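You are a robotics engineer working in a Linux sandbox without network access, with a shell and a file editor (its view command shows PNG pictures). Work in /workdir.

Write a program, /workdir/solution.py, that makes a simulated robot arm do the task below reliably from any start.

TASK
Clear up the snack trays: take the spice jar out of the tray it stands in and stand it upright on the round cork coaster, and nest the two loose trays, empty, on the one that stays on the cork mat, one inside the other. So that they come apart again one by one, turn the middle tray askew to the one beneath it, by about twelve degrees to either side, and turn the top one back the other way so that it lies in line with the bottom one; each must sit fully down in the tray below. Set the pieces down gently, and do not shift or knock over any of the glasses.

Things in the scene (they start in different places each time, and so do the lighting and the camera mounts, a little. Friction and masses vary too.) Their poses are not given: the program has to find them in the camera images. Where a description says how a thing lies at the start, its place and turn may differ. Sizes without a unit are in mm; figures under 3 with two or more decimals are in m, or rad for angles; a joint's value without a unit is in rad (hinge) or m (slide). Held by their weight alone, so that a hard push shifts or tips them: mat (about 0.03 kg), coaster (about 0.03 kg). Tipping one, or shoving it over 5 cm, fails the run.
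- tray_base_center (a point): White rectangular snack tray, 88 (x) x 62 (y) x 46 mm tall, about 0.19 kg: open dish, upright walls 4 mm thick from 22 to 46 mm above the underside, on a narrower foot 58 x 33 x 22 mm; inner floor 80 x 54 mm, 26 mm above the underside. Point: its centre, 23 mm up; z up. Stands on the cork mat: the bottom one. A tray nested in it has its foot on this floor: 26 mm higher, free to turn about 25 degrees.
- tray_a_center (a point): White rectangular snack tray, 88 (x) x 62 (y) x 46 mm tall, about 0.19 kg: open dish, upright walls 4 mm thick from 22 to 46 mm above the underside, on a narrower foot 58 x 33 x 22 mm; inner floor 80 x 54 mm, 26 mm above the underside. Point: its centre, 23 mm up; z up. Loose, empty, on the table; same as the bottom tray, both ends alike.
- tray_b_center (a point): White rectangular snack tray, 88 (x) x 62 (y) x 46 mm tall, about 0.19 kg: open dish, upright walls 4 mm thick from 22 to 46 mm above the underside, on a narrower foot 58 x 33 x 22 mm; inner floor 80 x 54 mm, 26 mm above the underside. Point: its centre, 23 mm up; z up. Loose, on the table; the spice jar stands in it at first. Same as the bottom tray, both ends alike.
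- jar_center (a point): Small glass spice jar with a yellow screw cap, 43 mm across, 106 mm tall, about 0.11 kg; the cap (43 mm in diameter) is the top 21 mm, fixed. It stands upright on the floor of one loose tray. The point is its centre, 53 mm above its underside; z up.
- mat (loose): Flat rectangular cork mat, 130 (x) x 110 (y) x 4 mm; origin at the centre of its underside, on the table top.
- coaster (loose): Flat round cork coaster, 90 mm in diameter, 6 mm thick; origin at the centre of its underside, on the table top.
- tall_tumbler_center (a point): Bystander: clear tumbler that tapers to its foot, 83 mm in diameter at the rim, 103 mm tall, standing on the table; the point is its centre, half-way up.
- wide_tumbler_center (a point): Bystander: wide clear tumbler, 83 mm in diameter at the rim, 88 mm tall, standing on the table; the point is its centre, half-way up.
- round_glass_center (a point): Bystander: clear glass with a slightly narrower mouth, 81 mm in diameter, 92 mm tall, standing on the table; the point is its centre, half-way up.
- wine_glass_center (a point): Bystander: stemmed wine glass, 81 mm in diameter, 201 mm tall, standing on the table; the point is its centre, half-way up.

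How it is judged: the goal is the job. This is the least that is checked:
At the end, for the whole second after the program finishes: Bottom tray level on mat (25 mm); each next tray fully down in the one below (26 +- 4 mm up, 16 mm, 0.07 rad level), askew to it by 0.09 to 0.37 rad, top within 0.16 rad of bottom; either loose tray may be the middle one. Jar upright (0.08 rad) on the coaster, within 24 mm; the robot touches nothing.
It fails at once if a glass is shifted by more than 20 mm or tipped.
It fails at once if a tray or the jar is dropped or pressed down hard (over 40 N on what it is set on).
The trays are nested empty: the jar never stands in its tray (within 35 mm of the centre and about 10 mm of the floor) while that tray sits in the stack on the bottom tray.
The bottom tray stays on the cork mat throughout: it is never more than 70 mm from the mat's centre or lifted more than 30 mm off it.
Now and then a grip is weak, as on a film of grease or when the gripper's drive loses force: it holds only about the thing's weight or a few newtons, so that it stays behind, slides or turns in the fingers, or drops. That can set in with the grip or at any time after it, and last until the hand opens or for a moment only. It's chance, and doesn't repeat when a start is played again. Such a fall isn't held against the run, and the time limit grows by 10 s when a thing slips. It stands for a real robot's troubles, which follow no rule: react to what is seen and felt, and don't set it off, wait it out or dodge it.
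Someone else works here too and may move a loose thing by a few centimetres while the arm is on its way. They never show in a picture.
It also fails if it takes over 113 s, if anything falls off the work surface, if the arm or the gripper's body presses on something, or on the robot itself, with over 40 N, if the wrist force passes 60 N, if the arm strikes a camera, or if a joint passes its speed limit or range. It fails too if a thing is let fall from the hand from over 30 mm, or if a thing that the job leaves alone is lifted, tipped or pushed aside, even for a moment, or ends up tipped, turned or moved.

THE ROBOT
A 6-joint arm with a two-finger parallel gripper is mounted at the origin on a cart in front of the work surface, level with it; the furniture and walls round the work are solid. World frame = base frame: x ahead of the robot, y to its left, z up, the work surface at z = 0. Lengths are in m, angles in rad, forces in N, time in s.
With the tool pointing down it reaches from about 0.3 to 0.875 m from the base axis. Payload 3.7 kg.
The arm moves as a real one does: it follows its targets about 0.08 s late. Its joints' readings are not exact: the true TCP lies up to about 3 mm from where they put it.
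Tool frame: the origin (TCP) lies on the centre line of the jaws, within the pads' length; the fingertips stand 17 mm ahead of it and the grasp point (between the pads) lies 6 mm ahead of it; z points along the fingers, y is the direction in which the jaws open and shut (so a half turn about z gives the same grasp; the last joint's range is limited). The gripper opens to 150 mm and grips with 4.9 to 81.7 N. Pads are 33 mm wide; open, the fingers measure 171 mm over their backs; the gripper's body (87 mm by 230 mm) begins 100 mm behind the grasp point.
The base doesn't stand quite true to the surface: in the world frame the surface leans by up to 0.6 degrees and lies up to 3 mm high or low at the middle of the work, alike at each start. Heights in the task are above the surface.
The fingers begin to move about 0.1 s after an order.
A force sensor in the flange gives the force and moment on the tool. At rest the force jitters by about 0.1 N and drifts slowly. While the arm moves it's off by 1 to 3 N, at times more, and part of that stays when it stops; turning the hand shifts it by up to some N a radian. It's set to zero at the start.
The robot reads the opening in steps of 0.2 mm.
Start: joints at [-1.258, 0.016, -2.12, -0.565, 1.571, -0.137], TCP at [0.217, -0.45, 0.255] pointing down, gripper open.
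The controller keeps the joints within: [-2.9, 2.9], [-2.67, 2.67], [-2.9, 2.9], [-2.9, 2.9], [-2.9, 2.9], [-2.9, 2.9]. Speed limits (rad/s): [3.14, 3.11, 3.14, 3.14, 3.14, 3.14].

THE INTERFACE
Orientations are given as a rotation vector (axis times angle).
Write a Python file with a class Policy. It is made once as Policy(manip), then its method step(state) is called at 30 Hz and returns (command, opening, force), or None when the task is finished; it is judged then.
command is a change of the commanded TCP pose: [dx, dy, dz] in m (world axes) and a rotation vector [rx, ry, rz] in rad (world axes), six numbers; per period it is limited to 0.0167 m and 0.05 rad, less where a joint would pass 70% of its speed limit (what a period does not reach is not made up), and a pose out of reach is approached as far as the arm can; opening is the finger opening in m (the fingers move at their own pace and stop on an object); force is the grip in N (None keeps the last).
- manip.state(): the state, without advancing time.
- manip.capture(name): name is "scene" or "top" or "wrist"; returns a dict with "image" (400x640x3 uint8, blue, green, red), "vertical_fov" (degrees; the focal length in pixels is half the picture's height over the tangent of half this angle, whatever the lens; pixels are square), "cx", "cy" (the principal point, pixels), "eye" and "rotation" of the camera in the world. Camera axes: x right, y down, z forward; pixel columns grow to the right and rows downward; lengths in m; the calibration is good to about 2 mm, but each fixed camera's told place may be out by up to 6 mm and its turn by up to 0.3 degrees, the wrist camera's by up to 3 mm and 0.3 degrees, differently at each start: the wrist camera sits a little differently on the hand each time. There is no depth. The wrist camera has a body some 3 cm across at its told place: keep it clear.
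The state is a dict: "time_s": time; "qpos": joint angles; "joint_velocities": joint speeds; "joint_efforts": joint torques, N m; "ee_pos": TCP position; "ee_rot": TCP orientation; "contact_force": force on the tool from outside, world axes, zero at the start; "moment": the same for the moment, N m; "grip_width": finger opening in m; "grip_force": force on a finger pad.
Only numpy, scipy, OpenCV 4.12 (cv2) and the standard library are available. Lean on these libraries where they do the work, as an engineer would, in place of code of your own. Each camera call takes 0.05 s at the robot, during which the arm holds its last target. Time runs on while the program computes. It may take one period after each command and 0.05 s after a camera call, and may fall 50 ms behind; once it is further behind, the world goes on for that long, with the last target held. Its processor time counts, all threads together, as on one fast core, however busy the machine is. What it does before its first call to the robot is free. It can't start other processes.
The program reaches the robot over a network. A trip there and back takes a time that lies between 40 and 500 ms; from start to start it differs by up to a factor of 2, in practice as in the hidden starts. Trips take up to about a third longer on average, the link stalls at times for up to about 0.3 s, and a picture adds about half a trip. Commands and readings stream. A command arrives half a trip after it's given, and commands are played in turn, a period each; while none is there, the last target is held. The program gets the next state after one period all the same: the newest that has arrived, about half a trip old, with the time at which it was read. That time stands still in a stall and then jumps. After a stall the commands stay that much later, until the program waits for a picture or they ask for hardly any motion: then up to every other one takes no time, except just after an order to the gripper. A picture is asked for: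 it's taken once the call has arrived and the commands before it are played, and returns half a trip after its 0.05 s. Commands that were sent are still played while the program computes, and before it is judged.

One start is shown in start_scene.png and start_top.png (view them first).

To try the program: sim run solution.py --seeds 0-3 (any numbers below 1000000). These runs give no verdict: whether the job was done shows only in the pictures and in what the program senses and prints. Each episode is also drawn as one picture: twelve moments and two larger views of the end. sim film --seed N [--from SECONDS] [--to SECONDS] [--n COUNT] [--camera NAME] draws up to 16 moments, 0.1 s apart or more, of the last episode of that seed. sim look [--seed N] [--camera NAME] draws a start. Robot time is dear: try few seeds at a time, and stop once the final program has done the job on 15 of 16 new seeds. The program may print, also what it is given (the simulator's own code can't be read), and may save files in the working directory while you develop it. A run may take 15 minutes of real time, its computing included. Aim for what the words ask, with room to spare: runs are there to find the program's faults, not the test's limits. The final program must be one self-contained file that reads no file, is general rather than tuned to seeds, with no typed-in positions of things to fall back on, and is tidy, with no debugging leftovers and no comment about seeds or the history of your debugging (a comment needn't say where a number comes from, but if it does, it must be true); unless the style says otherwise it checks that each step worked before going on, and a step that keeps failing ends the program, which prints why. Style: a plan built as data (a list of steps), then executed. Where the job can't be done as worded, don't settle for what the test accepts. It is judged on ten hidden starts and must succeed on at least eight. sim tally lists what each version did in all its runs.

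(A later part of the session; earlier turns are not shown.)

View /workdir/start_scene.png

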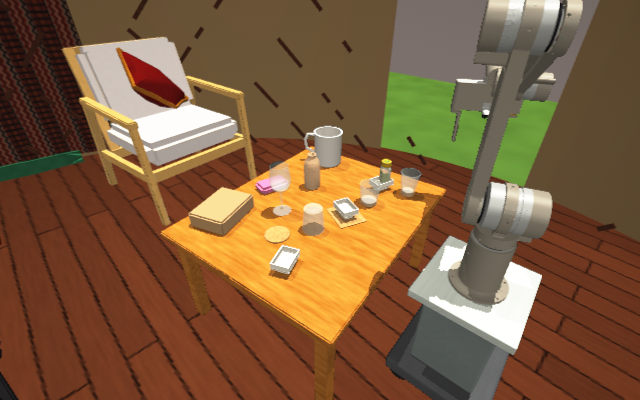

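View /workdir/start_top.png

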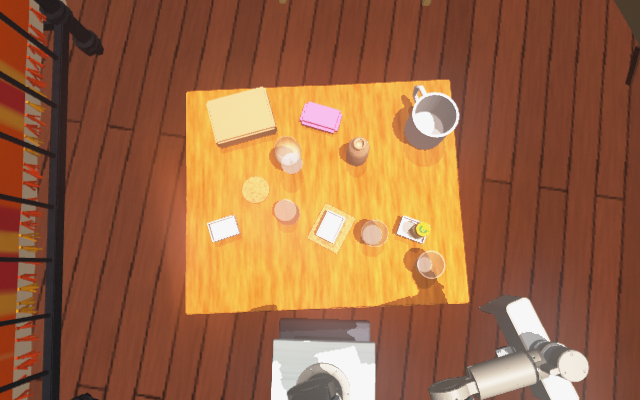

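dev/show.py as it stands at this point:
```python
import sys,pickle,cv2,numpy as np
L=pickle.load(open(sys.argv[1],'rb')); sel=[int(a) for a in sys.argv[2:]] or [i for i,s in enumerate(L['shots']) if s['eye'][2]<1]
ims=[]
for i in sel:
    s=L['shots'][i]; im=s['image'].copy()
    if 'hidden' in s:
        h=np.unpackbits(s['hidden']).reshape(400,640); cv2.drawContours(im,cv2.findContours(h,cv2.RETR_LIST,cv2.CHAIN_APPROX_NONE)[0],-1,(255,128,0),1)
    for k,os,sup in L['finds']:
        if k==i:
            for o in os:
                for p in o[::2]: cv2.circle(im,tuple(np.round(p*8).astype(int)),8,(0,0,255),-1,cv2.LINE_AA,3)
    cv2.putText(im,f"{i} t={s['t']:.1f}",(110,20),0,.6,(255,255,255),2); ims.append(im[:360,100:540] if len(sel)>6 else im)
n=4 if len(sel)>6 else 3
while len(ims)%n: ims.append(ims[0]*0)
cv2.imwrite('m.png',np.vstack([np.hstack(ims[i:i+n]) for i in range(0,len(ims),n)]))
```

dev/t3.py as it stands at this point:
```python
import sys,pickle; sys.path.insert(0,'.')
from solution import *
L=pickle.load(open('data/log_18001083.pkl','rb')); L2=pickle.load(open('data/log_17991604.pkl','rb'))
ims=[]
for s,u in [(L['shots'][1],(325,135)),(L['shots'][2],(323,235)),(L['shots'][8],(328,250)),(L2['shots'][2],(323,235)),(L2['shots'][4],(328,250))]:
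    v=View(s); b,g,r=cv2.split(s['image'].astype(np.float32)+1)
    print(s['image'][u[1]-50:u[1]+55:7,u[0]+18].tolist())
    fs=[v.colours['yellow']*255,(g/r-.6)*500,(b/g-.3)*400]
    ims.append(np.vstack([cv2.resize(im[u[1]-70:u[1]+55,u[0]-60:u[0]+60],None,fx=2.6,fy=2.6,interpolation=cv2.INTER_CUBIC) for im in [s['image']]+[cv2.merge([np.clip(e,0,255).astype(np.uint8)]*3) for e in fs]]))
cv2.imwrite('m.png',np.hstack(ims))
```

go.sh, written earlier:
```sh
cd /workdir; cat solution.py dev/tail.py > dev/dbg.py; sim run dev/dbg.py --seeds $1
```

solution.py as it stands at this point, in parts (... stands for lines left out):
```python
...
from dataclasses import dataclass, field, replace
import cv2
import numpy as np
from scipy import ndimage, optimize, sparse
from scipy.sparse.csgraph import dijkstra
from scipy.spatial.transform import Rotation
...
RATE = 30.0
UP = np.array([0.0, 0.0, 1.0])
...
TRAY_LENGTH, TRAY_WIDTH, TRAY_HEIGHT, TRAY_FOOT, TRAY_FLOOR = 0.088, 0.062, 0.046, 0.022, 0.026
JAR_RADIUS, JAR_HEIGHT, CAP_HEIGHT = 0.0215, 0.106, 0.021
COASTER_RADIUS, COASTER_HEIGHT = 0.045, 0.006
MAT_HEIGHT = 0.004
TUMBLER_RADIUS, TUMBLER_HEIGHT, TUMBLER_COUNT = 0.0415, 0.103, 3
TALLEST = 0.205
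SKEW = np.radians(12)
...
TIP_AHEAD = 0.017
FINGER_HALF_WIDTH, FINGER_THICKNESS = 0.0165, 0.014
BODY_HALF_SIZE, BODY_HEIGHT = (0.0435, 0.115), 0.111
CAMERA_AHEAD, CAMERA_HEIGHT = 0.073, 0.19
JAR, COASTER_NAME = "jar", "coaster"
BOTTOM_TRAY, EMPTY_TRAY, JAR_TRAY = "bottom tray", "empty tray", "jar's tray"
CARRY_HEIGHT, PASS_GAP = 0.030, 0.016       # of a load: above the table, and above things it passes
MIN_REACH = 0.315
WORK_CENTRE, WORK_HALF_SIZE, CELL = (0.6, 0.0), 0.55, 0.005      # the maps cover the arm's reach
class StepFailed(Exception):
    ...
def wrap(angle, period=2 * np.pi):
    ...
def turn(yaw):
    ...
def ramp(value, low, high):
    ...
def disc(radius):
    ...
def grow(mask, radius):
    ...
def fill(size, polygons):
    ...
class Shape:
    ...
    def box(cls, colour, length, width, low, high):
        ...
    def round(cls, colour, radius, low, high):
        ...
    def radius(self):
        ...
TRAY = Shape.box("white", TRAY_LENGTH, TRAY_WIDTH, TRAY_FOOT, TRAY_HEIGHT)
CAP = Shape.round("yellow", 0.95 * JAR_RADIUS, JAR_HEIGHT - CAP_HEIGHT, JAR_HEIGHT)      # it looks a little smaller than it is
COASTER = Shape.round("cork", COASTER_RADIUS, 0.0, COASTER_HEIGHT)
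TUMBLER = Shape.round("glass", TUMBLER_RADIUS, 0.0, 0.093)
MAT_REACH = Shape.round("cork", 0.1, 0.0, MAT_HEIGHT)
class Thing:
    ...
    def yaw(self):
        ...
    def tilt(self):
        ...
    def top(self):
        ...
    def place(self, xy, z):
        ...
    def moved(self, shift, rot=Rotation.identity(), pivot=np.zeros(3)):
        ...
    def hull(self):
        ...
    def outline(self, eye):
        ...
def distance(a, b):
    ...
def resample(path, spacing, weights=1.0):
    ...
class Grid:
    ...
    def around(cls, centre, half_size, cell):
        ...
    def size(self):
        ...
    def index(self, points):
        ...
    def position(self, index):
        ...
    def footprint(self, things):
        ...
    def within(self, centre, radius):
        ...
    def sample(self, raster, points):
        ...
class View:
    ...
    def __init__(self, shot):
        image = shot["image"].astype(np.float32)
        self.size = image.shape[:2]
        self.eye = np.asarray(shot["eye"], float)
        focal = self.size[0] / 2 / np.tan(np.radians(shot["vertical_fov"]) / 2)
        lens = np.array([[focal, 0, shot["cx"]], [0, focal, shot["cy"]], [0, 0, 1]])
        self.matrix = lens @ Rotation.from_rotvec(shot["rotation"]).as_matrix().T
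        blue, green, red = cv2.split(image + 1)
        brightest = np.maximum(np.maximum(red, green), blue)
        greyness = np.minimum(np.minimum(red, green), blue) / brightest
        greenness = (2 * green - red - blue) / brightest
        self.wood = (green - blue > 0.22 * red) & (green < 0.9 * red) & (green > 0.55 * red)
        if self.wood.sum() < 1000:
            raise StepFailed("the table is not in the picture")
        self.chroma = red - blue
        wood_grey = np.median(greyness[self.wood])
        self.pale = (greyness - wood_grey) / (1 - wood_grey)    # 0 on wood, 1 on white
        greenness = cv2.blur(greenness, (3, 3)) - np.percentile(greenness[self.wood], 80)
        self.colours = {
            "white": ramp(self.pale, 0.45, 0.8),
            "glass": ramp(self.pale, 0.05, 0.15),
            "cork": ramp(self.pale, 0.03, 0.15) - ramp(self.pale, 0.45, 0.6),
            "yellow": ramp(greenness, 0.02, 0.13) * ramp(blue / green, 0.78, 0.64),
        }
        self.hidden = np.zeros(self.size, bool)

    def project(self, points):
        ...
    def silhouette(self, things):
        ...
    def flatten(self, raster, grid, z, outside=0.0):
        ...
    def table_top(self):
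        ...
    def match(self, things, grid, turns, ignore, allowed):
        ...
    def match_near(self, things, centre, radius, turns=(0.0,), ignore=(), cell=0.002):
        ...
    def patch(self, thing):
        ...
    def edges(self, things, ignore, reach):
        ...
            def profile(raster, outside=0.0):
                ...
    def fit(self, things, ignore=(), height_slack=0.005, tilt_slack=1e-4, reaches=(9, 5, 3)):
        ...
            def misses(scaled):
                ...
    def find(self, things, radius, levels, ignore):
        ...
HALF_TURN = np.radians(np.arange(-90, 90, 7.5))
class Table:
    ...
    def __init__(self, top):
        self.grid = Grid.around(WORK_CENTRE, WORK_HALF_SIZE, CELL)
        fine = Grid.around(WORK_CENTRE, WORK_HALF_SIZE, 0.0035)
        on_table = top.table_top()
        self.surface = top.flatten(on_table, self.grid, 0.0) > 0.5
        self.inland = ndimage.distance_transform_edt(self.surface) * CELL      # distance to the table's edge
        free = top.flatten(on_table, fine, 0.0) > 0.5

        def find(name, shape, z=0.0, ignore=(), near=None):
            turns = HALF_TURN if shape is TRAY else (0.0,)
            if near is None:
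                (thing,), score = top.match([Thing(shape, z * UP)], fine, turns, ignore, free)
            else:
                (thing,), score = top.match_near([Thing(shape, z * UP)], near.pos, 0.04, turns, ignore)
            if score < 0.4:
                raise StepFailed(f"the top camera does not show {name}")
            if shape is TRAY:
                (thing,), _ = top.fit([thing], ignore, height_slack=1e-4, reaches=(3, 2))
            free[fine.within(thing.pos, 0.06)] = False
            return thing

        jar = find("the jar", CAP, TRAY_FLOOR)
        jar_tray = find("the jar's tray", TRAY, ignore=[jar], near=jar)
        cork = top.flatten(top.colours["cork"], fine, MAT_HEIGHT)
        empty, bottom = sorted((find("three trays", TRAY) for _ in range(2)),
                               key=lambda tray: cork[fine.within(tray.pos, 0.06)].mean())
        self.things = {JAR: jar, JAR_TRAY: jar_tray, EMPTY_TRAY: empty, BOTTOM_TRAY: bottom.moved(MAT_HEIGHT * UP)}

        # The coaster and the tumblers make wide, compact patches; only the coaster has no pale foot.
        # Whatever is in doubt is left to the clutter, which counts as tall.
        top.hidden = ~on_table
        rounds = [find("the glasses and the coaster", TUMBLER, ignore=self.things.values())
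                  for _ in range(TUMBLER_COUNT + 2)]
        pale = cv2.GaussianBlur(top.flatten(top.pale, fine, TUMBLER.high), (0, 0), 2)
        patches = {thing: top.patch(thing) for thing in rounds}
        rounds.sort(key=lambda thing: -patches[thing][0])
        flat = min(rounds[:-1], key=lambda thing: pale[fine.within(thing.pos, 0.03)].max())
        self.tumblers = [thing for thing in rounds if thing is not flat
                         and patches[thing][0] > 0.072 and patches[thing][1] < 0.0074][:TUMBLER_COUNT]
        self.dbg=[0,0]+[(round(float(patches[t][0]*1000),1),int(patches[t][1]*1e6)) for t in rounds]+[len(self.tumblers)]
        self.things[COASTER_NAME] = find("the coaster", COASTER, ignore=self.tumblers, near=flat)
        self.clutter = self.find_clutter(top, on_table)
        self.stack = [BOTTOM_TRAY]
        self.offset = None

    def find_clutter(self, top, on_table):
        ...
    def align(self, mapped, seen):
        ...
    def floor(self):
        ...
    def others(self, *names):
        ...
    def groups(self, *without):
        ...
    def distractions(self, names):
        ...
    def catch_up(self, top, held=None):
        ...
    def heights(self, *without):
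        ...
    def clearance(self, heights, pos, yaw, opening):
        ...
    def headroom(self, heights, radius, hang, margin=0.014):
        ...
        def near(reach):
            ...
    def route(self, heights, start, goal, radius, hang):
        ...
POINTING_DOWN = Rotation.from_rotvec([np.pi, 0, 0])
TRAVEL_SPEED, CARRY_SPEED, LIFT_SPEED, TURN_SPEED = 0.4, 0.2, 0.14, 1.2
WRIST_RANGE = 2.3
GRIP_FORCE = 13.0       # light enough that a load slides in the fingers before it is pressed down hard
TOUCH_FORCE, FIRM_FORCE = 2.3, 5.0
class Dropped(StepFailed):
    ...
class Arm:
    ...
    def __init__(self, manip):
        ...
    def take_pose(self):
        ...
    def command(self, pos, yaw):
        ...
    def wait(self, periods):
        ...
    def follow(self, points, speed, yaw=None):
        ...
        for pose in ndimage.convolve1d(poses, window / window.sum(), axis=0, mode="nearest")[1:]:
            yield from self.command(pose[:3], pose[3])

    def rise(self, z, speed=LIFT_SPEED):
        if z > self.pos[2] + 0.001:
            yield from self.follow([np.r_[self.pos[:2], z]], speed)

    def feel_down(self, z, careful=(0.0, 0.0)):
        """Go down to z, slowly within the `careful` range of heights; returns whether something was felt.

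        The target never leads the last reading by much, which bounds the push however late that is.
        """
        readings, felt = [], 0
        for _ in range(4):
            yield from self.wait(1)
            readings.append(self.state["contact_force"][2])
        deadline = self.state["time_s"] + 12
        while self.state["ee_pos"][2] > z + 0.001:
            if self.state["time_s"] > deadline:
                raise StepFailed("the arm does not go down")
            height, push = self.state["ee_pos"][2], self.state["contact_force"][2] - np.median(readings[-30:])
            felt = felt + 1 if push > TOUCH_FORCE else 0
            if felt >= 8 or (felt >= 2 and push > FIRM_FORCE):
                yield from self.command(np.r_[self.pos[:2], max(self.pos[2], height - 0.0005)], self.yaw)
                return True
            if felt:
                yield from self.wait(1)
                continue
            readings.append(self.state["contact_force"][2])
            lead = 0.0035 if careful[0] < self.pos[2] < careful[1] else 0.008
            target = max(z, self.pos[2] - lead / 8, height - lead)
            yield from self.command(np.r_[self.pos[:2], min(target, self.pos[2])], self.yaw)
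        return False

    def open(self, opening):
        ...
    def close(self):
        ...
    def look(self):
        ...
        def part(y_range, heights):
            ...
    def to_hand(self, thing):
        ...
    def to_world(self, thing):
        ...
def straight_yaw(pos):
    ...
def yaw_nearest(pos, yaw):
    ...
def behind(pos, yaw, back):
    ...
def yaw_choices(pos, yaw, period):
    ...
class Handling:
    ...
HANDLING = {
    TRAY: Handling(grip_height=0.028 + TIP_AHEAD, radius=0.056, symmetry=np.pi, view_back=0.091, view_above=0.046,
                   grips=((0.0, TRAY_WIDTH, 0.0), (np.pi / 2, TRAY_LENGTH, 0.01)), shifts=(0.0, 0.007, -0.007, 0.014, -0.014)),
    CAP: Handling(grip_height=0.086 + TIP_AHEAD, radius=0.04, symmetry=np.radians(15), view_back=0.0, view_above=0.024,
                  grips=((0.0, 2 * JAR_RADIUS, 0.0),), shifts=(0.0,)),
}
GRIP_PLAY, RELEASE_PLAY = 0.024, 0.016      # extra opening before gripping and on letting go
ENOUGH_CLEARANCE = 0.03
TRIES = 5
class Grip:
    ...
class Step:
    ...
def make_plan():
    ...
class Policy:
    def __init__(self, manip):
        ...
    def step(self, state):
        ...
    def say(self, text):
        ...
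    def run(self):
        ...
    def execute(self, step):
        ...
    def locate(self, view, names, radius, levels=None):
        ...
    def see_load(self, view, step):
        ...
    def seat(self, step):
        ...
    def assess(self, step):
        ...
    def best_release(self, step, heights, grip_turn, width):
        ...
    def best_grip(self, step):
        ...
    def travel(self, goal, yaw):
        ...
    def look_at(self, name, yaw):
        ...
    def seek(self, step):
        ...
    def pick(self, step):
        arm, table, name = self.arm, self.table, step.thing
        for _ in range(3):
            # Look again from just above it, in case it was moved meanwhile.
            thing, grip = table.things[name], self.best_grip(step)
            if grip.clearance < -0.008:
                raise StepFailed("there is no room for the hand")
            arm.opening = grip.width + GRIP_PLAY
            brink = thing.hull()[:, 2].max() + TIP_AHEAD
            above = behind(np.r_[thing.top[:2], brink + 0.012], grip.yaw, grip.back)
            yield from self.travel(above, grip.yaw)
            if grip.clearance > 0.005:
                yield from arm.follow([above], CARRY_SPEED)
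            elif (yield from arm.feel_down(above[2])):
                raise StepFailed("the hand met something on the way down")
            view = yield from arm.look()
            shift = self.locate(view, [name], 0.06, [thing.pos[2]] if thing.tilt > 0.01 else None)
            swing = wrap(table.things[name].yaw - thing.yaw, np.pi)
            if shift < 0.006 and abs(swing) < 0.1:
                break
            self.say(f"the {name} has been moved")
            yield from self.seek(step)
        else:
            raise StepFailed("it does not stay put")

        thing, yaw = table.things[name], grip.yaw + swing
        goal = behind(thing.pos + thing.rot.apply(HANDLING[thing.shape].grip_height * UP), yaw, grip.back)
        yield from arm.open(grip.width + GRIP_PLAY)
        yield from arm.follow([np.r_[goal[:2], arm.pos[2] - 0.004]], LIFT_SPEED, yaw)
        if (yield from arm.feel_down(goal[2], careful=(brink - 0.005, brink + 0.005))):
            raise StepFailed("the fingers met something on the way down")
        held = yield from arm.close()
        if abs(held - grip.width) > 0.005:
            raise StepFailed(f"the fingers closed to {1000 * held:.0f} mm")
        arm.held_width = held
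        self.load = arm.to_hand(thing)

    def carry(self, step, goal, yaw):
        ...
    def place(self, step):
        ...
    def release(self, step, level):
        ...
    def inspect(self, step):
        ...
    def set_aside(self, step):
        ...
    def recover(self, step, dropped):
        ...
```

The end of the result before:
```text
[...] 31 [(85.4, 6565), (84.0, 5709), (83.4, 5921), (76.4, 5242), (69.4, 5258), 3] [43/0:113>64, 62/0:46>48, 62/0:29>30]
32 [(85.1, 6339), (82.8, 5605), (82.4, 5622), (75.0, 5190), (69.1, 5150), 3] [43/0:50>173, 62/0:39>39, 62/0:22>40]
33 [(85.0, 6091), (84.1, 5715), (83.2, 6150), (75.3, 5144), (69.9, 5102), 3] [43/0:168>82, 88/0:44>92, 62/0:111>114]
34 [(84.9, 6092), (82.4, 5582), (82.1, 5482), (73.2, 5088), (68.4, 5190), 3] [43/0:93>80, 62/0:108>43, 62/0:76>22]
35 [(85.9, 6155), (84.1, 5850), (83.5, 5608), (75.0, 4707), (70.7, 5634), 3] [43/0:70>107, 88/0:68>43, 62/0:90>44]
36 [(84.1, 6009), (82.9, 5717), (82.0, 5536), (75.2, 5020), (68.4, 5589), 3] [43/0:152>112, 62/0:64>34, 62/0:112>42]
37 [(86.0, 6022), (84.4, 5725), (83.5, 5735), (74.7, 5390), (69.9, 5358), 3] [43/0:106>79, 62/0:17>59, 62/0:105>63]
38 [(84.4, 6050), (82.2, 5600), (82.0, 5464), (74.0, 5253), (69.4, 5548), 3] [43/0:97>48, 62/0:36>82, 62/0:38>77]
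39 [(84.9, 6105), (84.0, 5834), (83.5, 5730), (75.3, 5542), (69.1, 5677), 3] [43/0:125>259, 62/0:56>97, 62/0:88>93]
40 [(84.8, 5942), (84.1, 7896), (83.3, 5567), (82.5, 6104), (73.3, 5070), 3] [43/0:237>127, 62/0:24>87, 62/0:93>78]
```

```bash
cd /workdir; python3 - <<'E'
s=open('solution.py').read()
def rep(a,b):
    global s
    assert s.count(a)>=1,a
    s=s.replace(a,b)
rep("patches[thing][0] > 0.072 and patches[thing][1] < 0.0074","patches[thing][0] > 0.0724 and patches[thing][1] < 0.0072")
s=''.join(l for l in s.splitlines(True) if 'self.dbg' not in l)
rep('''            if grip.clearance > 0.005:
                yield from arm.follow([above], CARRY_SPEED)
            elif (yield from arm.feel_down(above[2])):
                raise''','''            tight = grip.clearance < 0.005
            careful = (-np.inf, TALLEST - BODY_HEIGHT + TIP_AHEAD) if tight else (brink - 0.005, brink + 0.005)
            yield from arm.follow([np.r_[above[:2], max(above[2], careful[1])]], CARRY_SPEED)
            if tight and (yield from arm.feel_down(above[2], careful)):
                raise''')
rep("arm.feel_down(goal[2], careful=(brink - 0.005, brink + 0.005))","arm.feel_down(goal[2], careful)")
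rep("careful=(0.0, 0.0)):","careful):")
open('solution.py','w').write(s)
E
bash dev/go.sh 15,24,100,101,102,103
```

```text
seed 15: ran (53.43 s, 1.76 s of it while the program computed)
  peaks (forces smoothed over 0.04 s; joint_speed as a share of its limit): {'wrist_N': 18.72, 'joint_speed': 0.45}
  printed:
     13.8 s  felt True high 4.0 load [   0.6    1.5 -103. ] w 0.042185999999999994
     15.9 s  jar onto coaster: 2.8 mm off centre, -1.7 mm in height
     34.2 s  felt True high -0.7 load [  0.2   1.3 -45. ] w 0.061944
     36.3 s  empty tray onto bottom tray: 0.5 mm off centre, +0.7 mm in height, +12.3 degrees to the bottom tray
     49.5 s  felt True high -0.1 load [ -0.2   1.  -45.5] w 0.061944
     51.7 s  jar's tray onto empty tray: 1.3 mm off centre, +0.8 mm in height, +0.2 degrees to the bottom tray
     51.7 s  done
    data/log_18448124.pkl
seed 24: ran (68.52 s, 1.68 s of it while the program computed)
  peaks (forces smoothed over 0.04 s; joint_speed as a share of its limit): {'wrist_N': 17.98, 'joint_speed': 0.4}; upsets: ['tray_a was moved 35 mm at 1.6 s']
  printed:
     17.7 s  felt True high 2.3 load [  -1.2    0.8 -106.7] w 0.042185999999999994
     19.9 s  jar onto coaster: 1.2 mm off centre, -2.3 mm in height
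     23.2 s  the empty tray has been moved
     38.1 s  felt True high -1.3 load [ -1.    0.7 -46.1] w 0.061944
     40.3 s  empty tray onto bottom tray: 0.1 mm off centre, -0.3 mm in height, -12.5 degrees to the bottom tray
     64.5 s  felt True high -0.4 load [ 13.7   0.7 -45. ] w 0.061944
     66.7 s  jar's tray onto empty tray: 1.0 mm off centre, +0.3 mm in height, +0.2 degrees to the bottom tray
     66.7 s  done
    data/log_18454517.pkl
seed 100: ran (52.38 s, 1.77 s of it while the program computed)
  peaks (forces smoothed over 0.04 s; joint_speed as a share of its limit): {'wrist_N': 19.79, 'joint_speed': 0.42}
  printed:
     15.2 s  felt True high 0.6 load [  -0.6   -1.1 -105.2] w 0.042185999999999994
     17.3 s  jar onto coaster: 1.7 mm off centre, +0.1 mm in height
     31.9 s  felt True high -0.4 load [ -0.6  -1.4 -48.1] w 0.087932
     34.0 s  empty tray onto bottom tray: 1.1 mm off centre, +0.9 mm in height, -12.3 degrees to the bottom tray
     48.6 s  felt True high -0.3 load [ -0.4  -1.5 -45. ] w 0.061944
     50.7 s  jar's tray onto empty tray: 0.9 mm off centre, -0.1 mm in height, -0.2 degrees to the bottom tray
     50.7 s  done
    data/log_18449616.pkl
seed 101: ran (49.73 s, 1.73 s of it while the program computed)
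  peaks (forces smoothed over 0.04 s; joint_speed as a share of its limit): {'wrist_N': 17.26, 'joint_speed': 0.47}
  printed:
     14.1 s  felt True high 2.6 load [  -0.2   -1.7 -105. ] w 0.042185999999999994
     16.1 s  jar onto coaster: 3.5 mm off centre, -0.6 mm in height
     30.4 s  felt True high -1.9 load [ -0.2  -1.9 -47. ] w 0.061944
     32.5 s  empty tray onto bottom tray: 0.4 mm off centre, -0.5 mm in height, +12.2 degrees to the bottom tray
     46.0 s  felt True high -1.0 load [ -0.1  -1.6 -45. ] w 0.087932
     48.1 s  jar's tray onto empty tray: 1.0 mm off centre, +0.7 mm in height, -0.0 degrees to the bottom tray
     48.1 s  done
    data/log_18443467.pkl
seed 102: ran (52.88 s, 1.71 s of it while the program computed)
  peaks (forces smoothed over 0.04 s; joint_speed as a share of its limit): {'wrist_N': 14.4, 'joint_speed': 0.36}; upsets: ['tray_a was moved 26 mm at 4.8 s']
  printed:
     15.5 s  felt True high 3.6 load [   0.1   -1.1 -103.7] w 0.042185999999999994
     17.6 s  jar onto coaster: 0.5 mm off centre, -2.0 mm in height
     33.7 s  felt True high -2.8 load [ -0.   -1.2 -46.3] w 0.061944
     35.7 s  empty tray onto bottom tray: 0.3 mm off centre, -1.2 mm in height, -12.5 degrees to the bottom tray
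     49.2 s  felt True high -0.1 load [ -0.7  -1.6 -45.3] w 0.061944
     51.2 s  jar's tray onto empty tray: 1.0 mm off centre, +1.5 mm in height, -0.5 degrees to the bottom tray
     51.2 s  done
    data/log_18490843.pkl
seed 103: ran (21.67 s, 1.3 s of it while the program computed)
  peaks (forces smoothed over 0.04 s; joint_speed as a share of its limit): {'wrist_N': 3.26, 'joint_speed': 0.45}; upsets: ['tray_a was moved 18 mm at 3.5 s']
  printed:
      5.6 s  jar onto coaster failed: the jar is not where it was expected
      9.0 s  jar onto coaster failed: the jar is not where it was expected
     12.4 s  jar onto coaster failed: the jar is not where it was expected
     15.9 s  jar onto coaster failed: the jar is not where it was expected
     19.4 s  jar onto coaster failed: the jar is not where it was expected
     20.2 s  gave up: jar onto coaster failed 5 times
    data/log_18468302.pkl
seed 15 drawn, picture: /workdir/pics/film_15_15.png
seed 24 drawn, picture: /workdir/pics/film_15_24.png
seed 100 drawn, picture: /workdir/pics/film_15_100.png
seed 101 drawn, picture: /workdir/pics/film_15_101.png
seed 102 drawn, picture: /workdir/pics/film_15_102.png
seed 103 drawn, picture: /workdir/pics/film_15_103.png
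6 run
```

```bash
cd /workdir; python3 dev/show.py data/log_18468302.pkl 0 1 2 3 4 5
```

View /workdir/m.png

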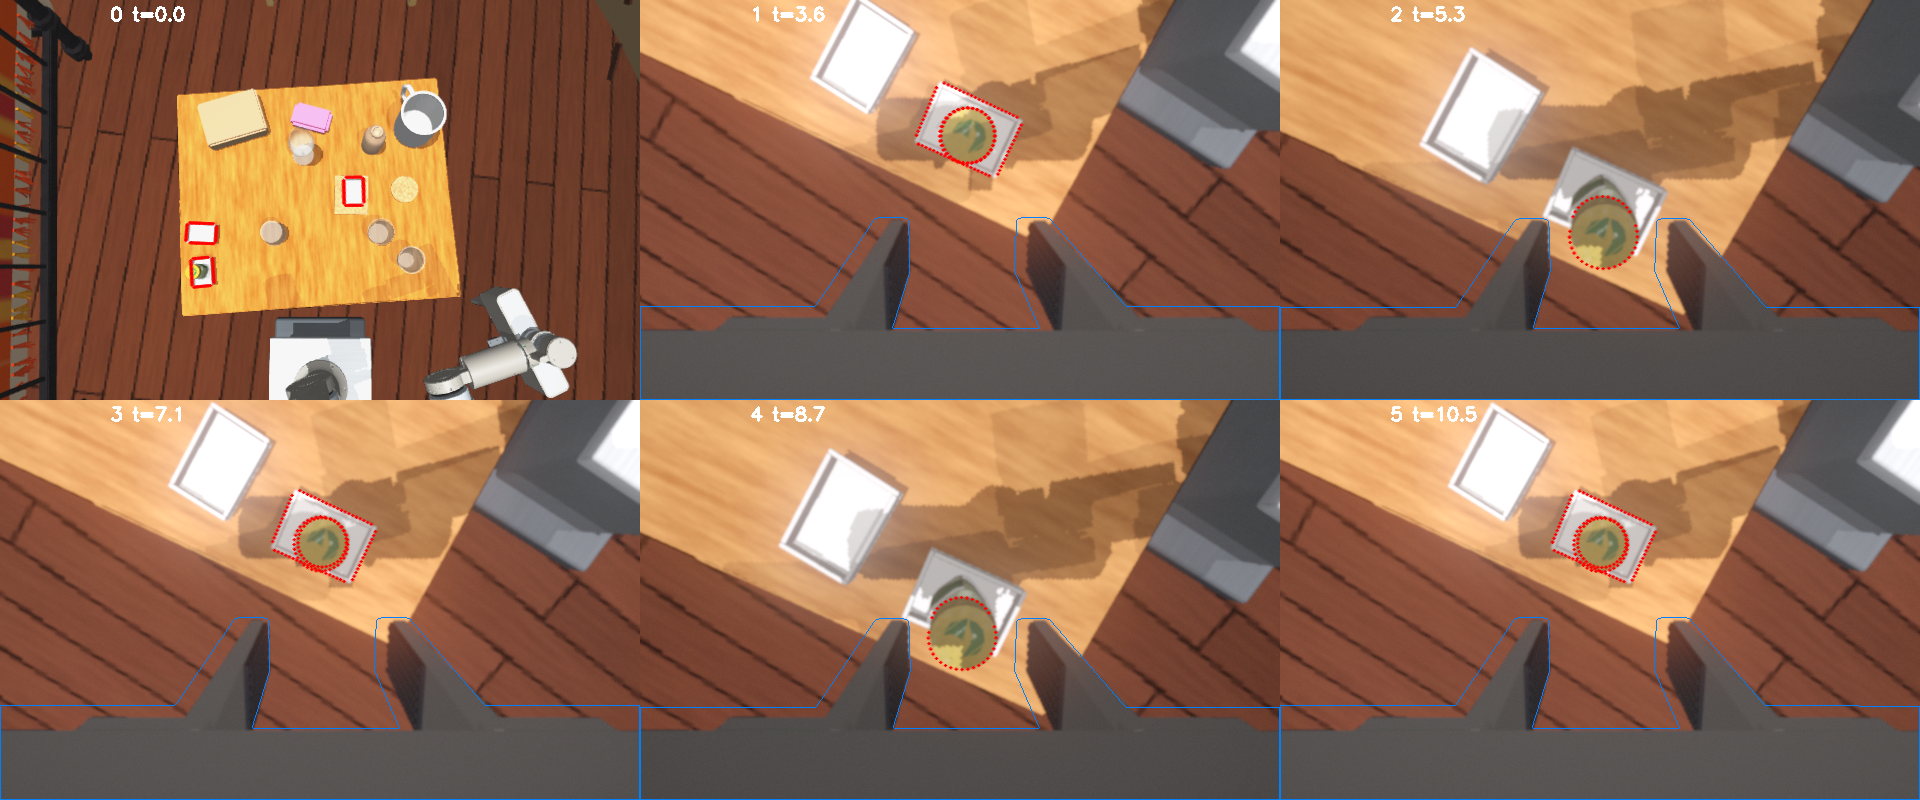

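```bash
cd /workdir; python3 - <<'E'
s=open('solution.py').read()
a='''        greenness = cv2.blur(greenness, (3, 3)) - np.percentile(greenness[self.wood], 80)
'''
b='''        wood_green = np.percentile(greenness[self.wood], 80)       # wood looks greener where its red is clipped
        greenness = cv2.blur(greenness, (3, 3)) - np.interp(red, (190, 230), (min(wood_green, 0.0), wood_green))
'''
assert a in s; s=s.replace(a,b)
s=s.replace("ramp(blue / green, 0.78, 0.64)","ramp(blue / green - wood_blue, 0.17, 0.05)")
s=s.replace("        self.colours = {","        wood_blue = max(np.median((blue / green)[self.wood]), 0.6)\n        self.colours = {")
open('solution.py','w').write(s)
E
cat > dev/t3.py <<'E'
import sys,pickle,glob; sys.path.insert(0,'.')
from solution import *
ims=[]
for f in sorted(glob.glob('data/log_18*'))[-12:]:
    L=pickle.load(open(f,'rb')); s=L['shots'][2]; u=(323,235)
    v=View(s); b,g,r=cv2.split(s['image'].astype(np.float32)+1)
    print(f,np.median((b/g)[v.wood]).round(2),np.percentile(((2*g-r-b)/r)[v.wood],80).round(2),s['image'][u[1]-28,u[0]],s['image'][u[1],u[0]+27])
    ims.append(np.vstack([cv2.resize(im[u[1]-70:u[1]+55,u[0]-60:u[0]+60],None,fx=2.2,fy=2.2,interpolation=cv2.INTER_CUBIC) for im in [s['image'],cv2.merge([(v.colours['yellow']*255).astype(np.uint8)]*3)]]))
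while len(ims)<12: ims.append(ims[0]*0)
cv2.imwrite('m.png',np.vstack([np.hstack(ims[:6]),np.hstack(ims[6:])]))
E
python3 dev/t3.py
```

View /workdir/m.png

```text
data/log_18001083.pkl 0.61 -0.03 [ 55  91 113] [ 53  99 122]
data/log_18137168.pkl 0.6 -0.03 [102 170 193] [118 174 198]
data/log_18154843.pkl 0.61 -0.01 [ 48  94 111] [ 66 119 140]
data/log_18155095.pkl 0.58 -0.03 [ 83 161 184] [ 46 103 121]
data/log_18155668.pkl 0.6 -0.03 [ 52  92 109] [ 44  90 108]
data/log_18443467.pkl 0.6 -0.02 [110 171 190] [ 85 164 187]
data/log_18448124.pkl 0.6 -0.03 [101 171 192] [118 174 197]
data/log_18449616.pkl 0.61 -0.01 [ 68 106 124] [ 58 101 121]
data/log_18454517.pkl 0.61 -0.01 [ 48  93 109] [ 66 119 140]
data/log_18468302.pkl 0.64 0.01 [ 93 136 154] [ 83 129 152]
data/log_18490843.pkl 0.61 -0.03 [ 54  98 116] [ 48  94 112]
```

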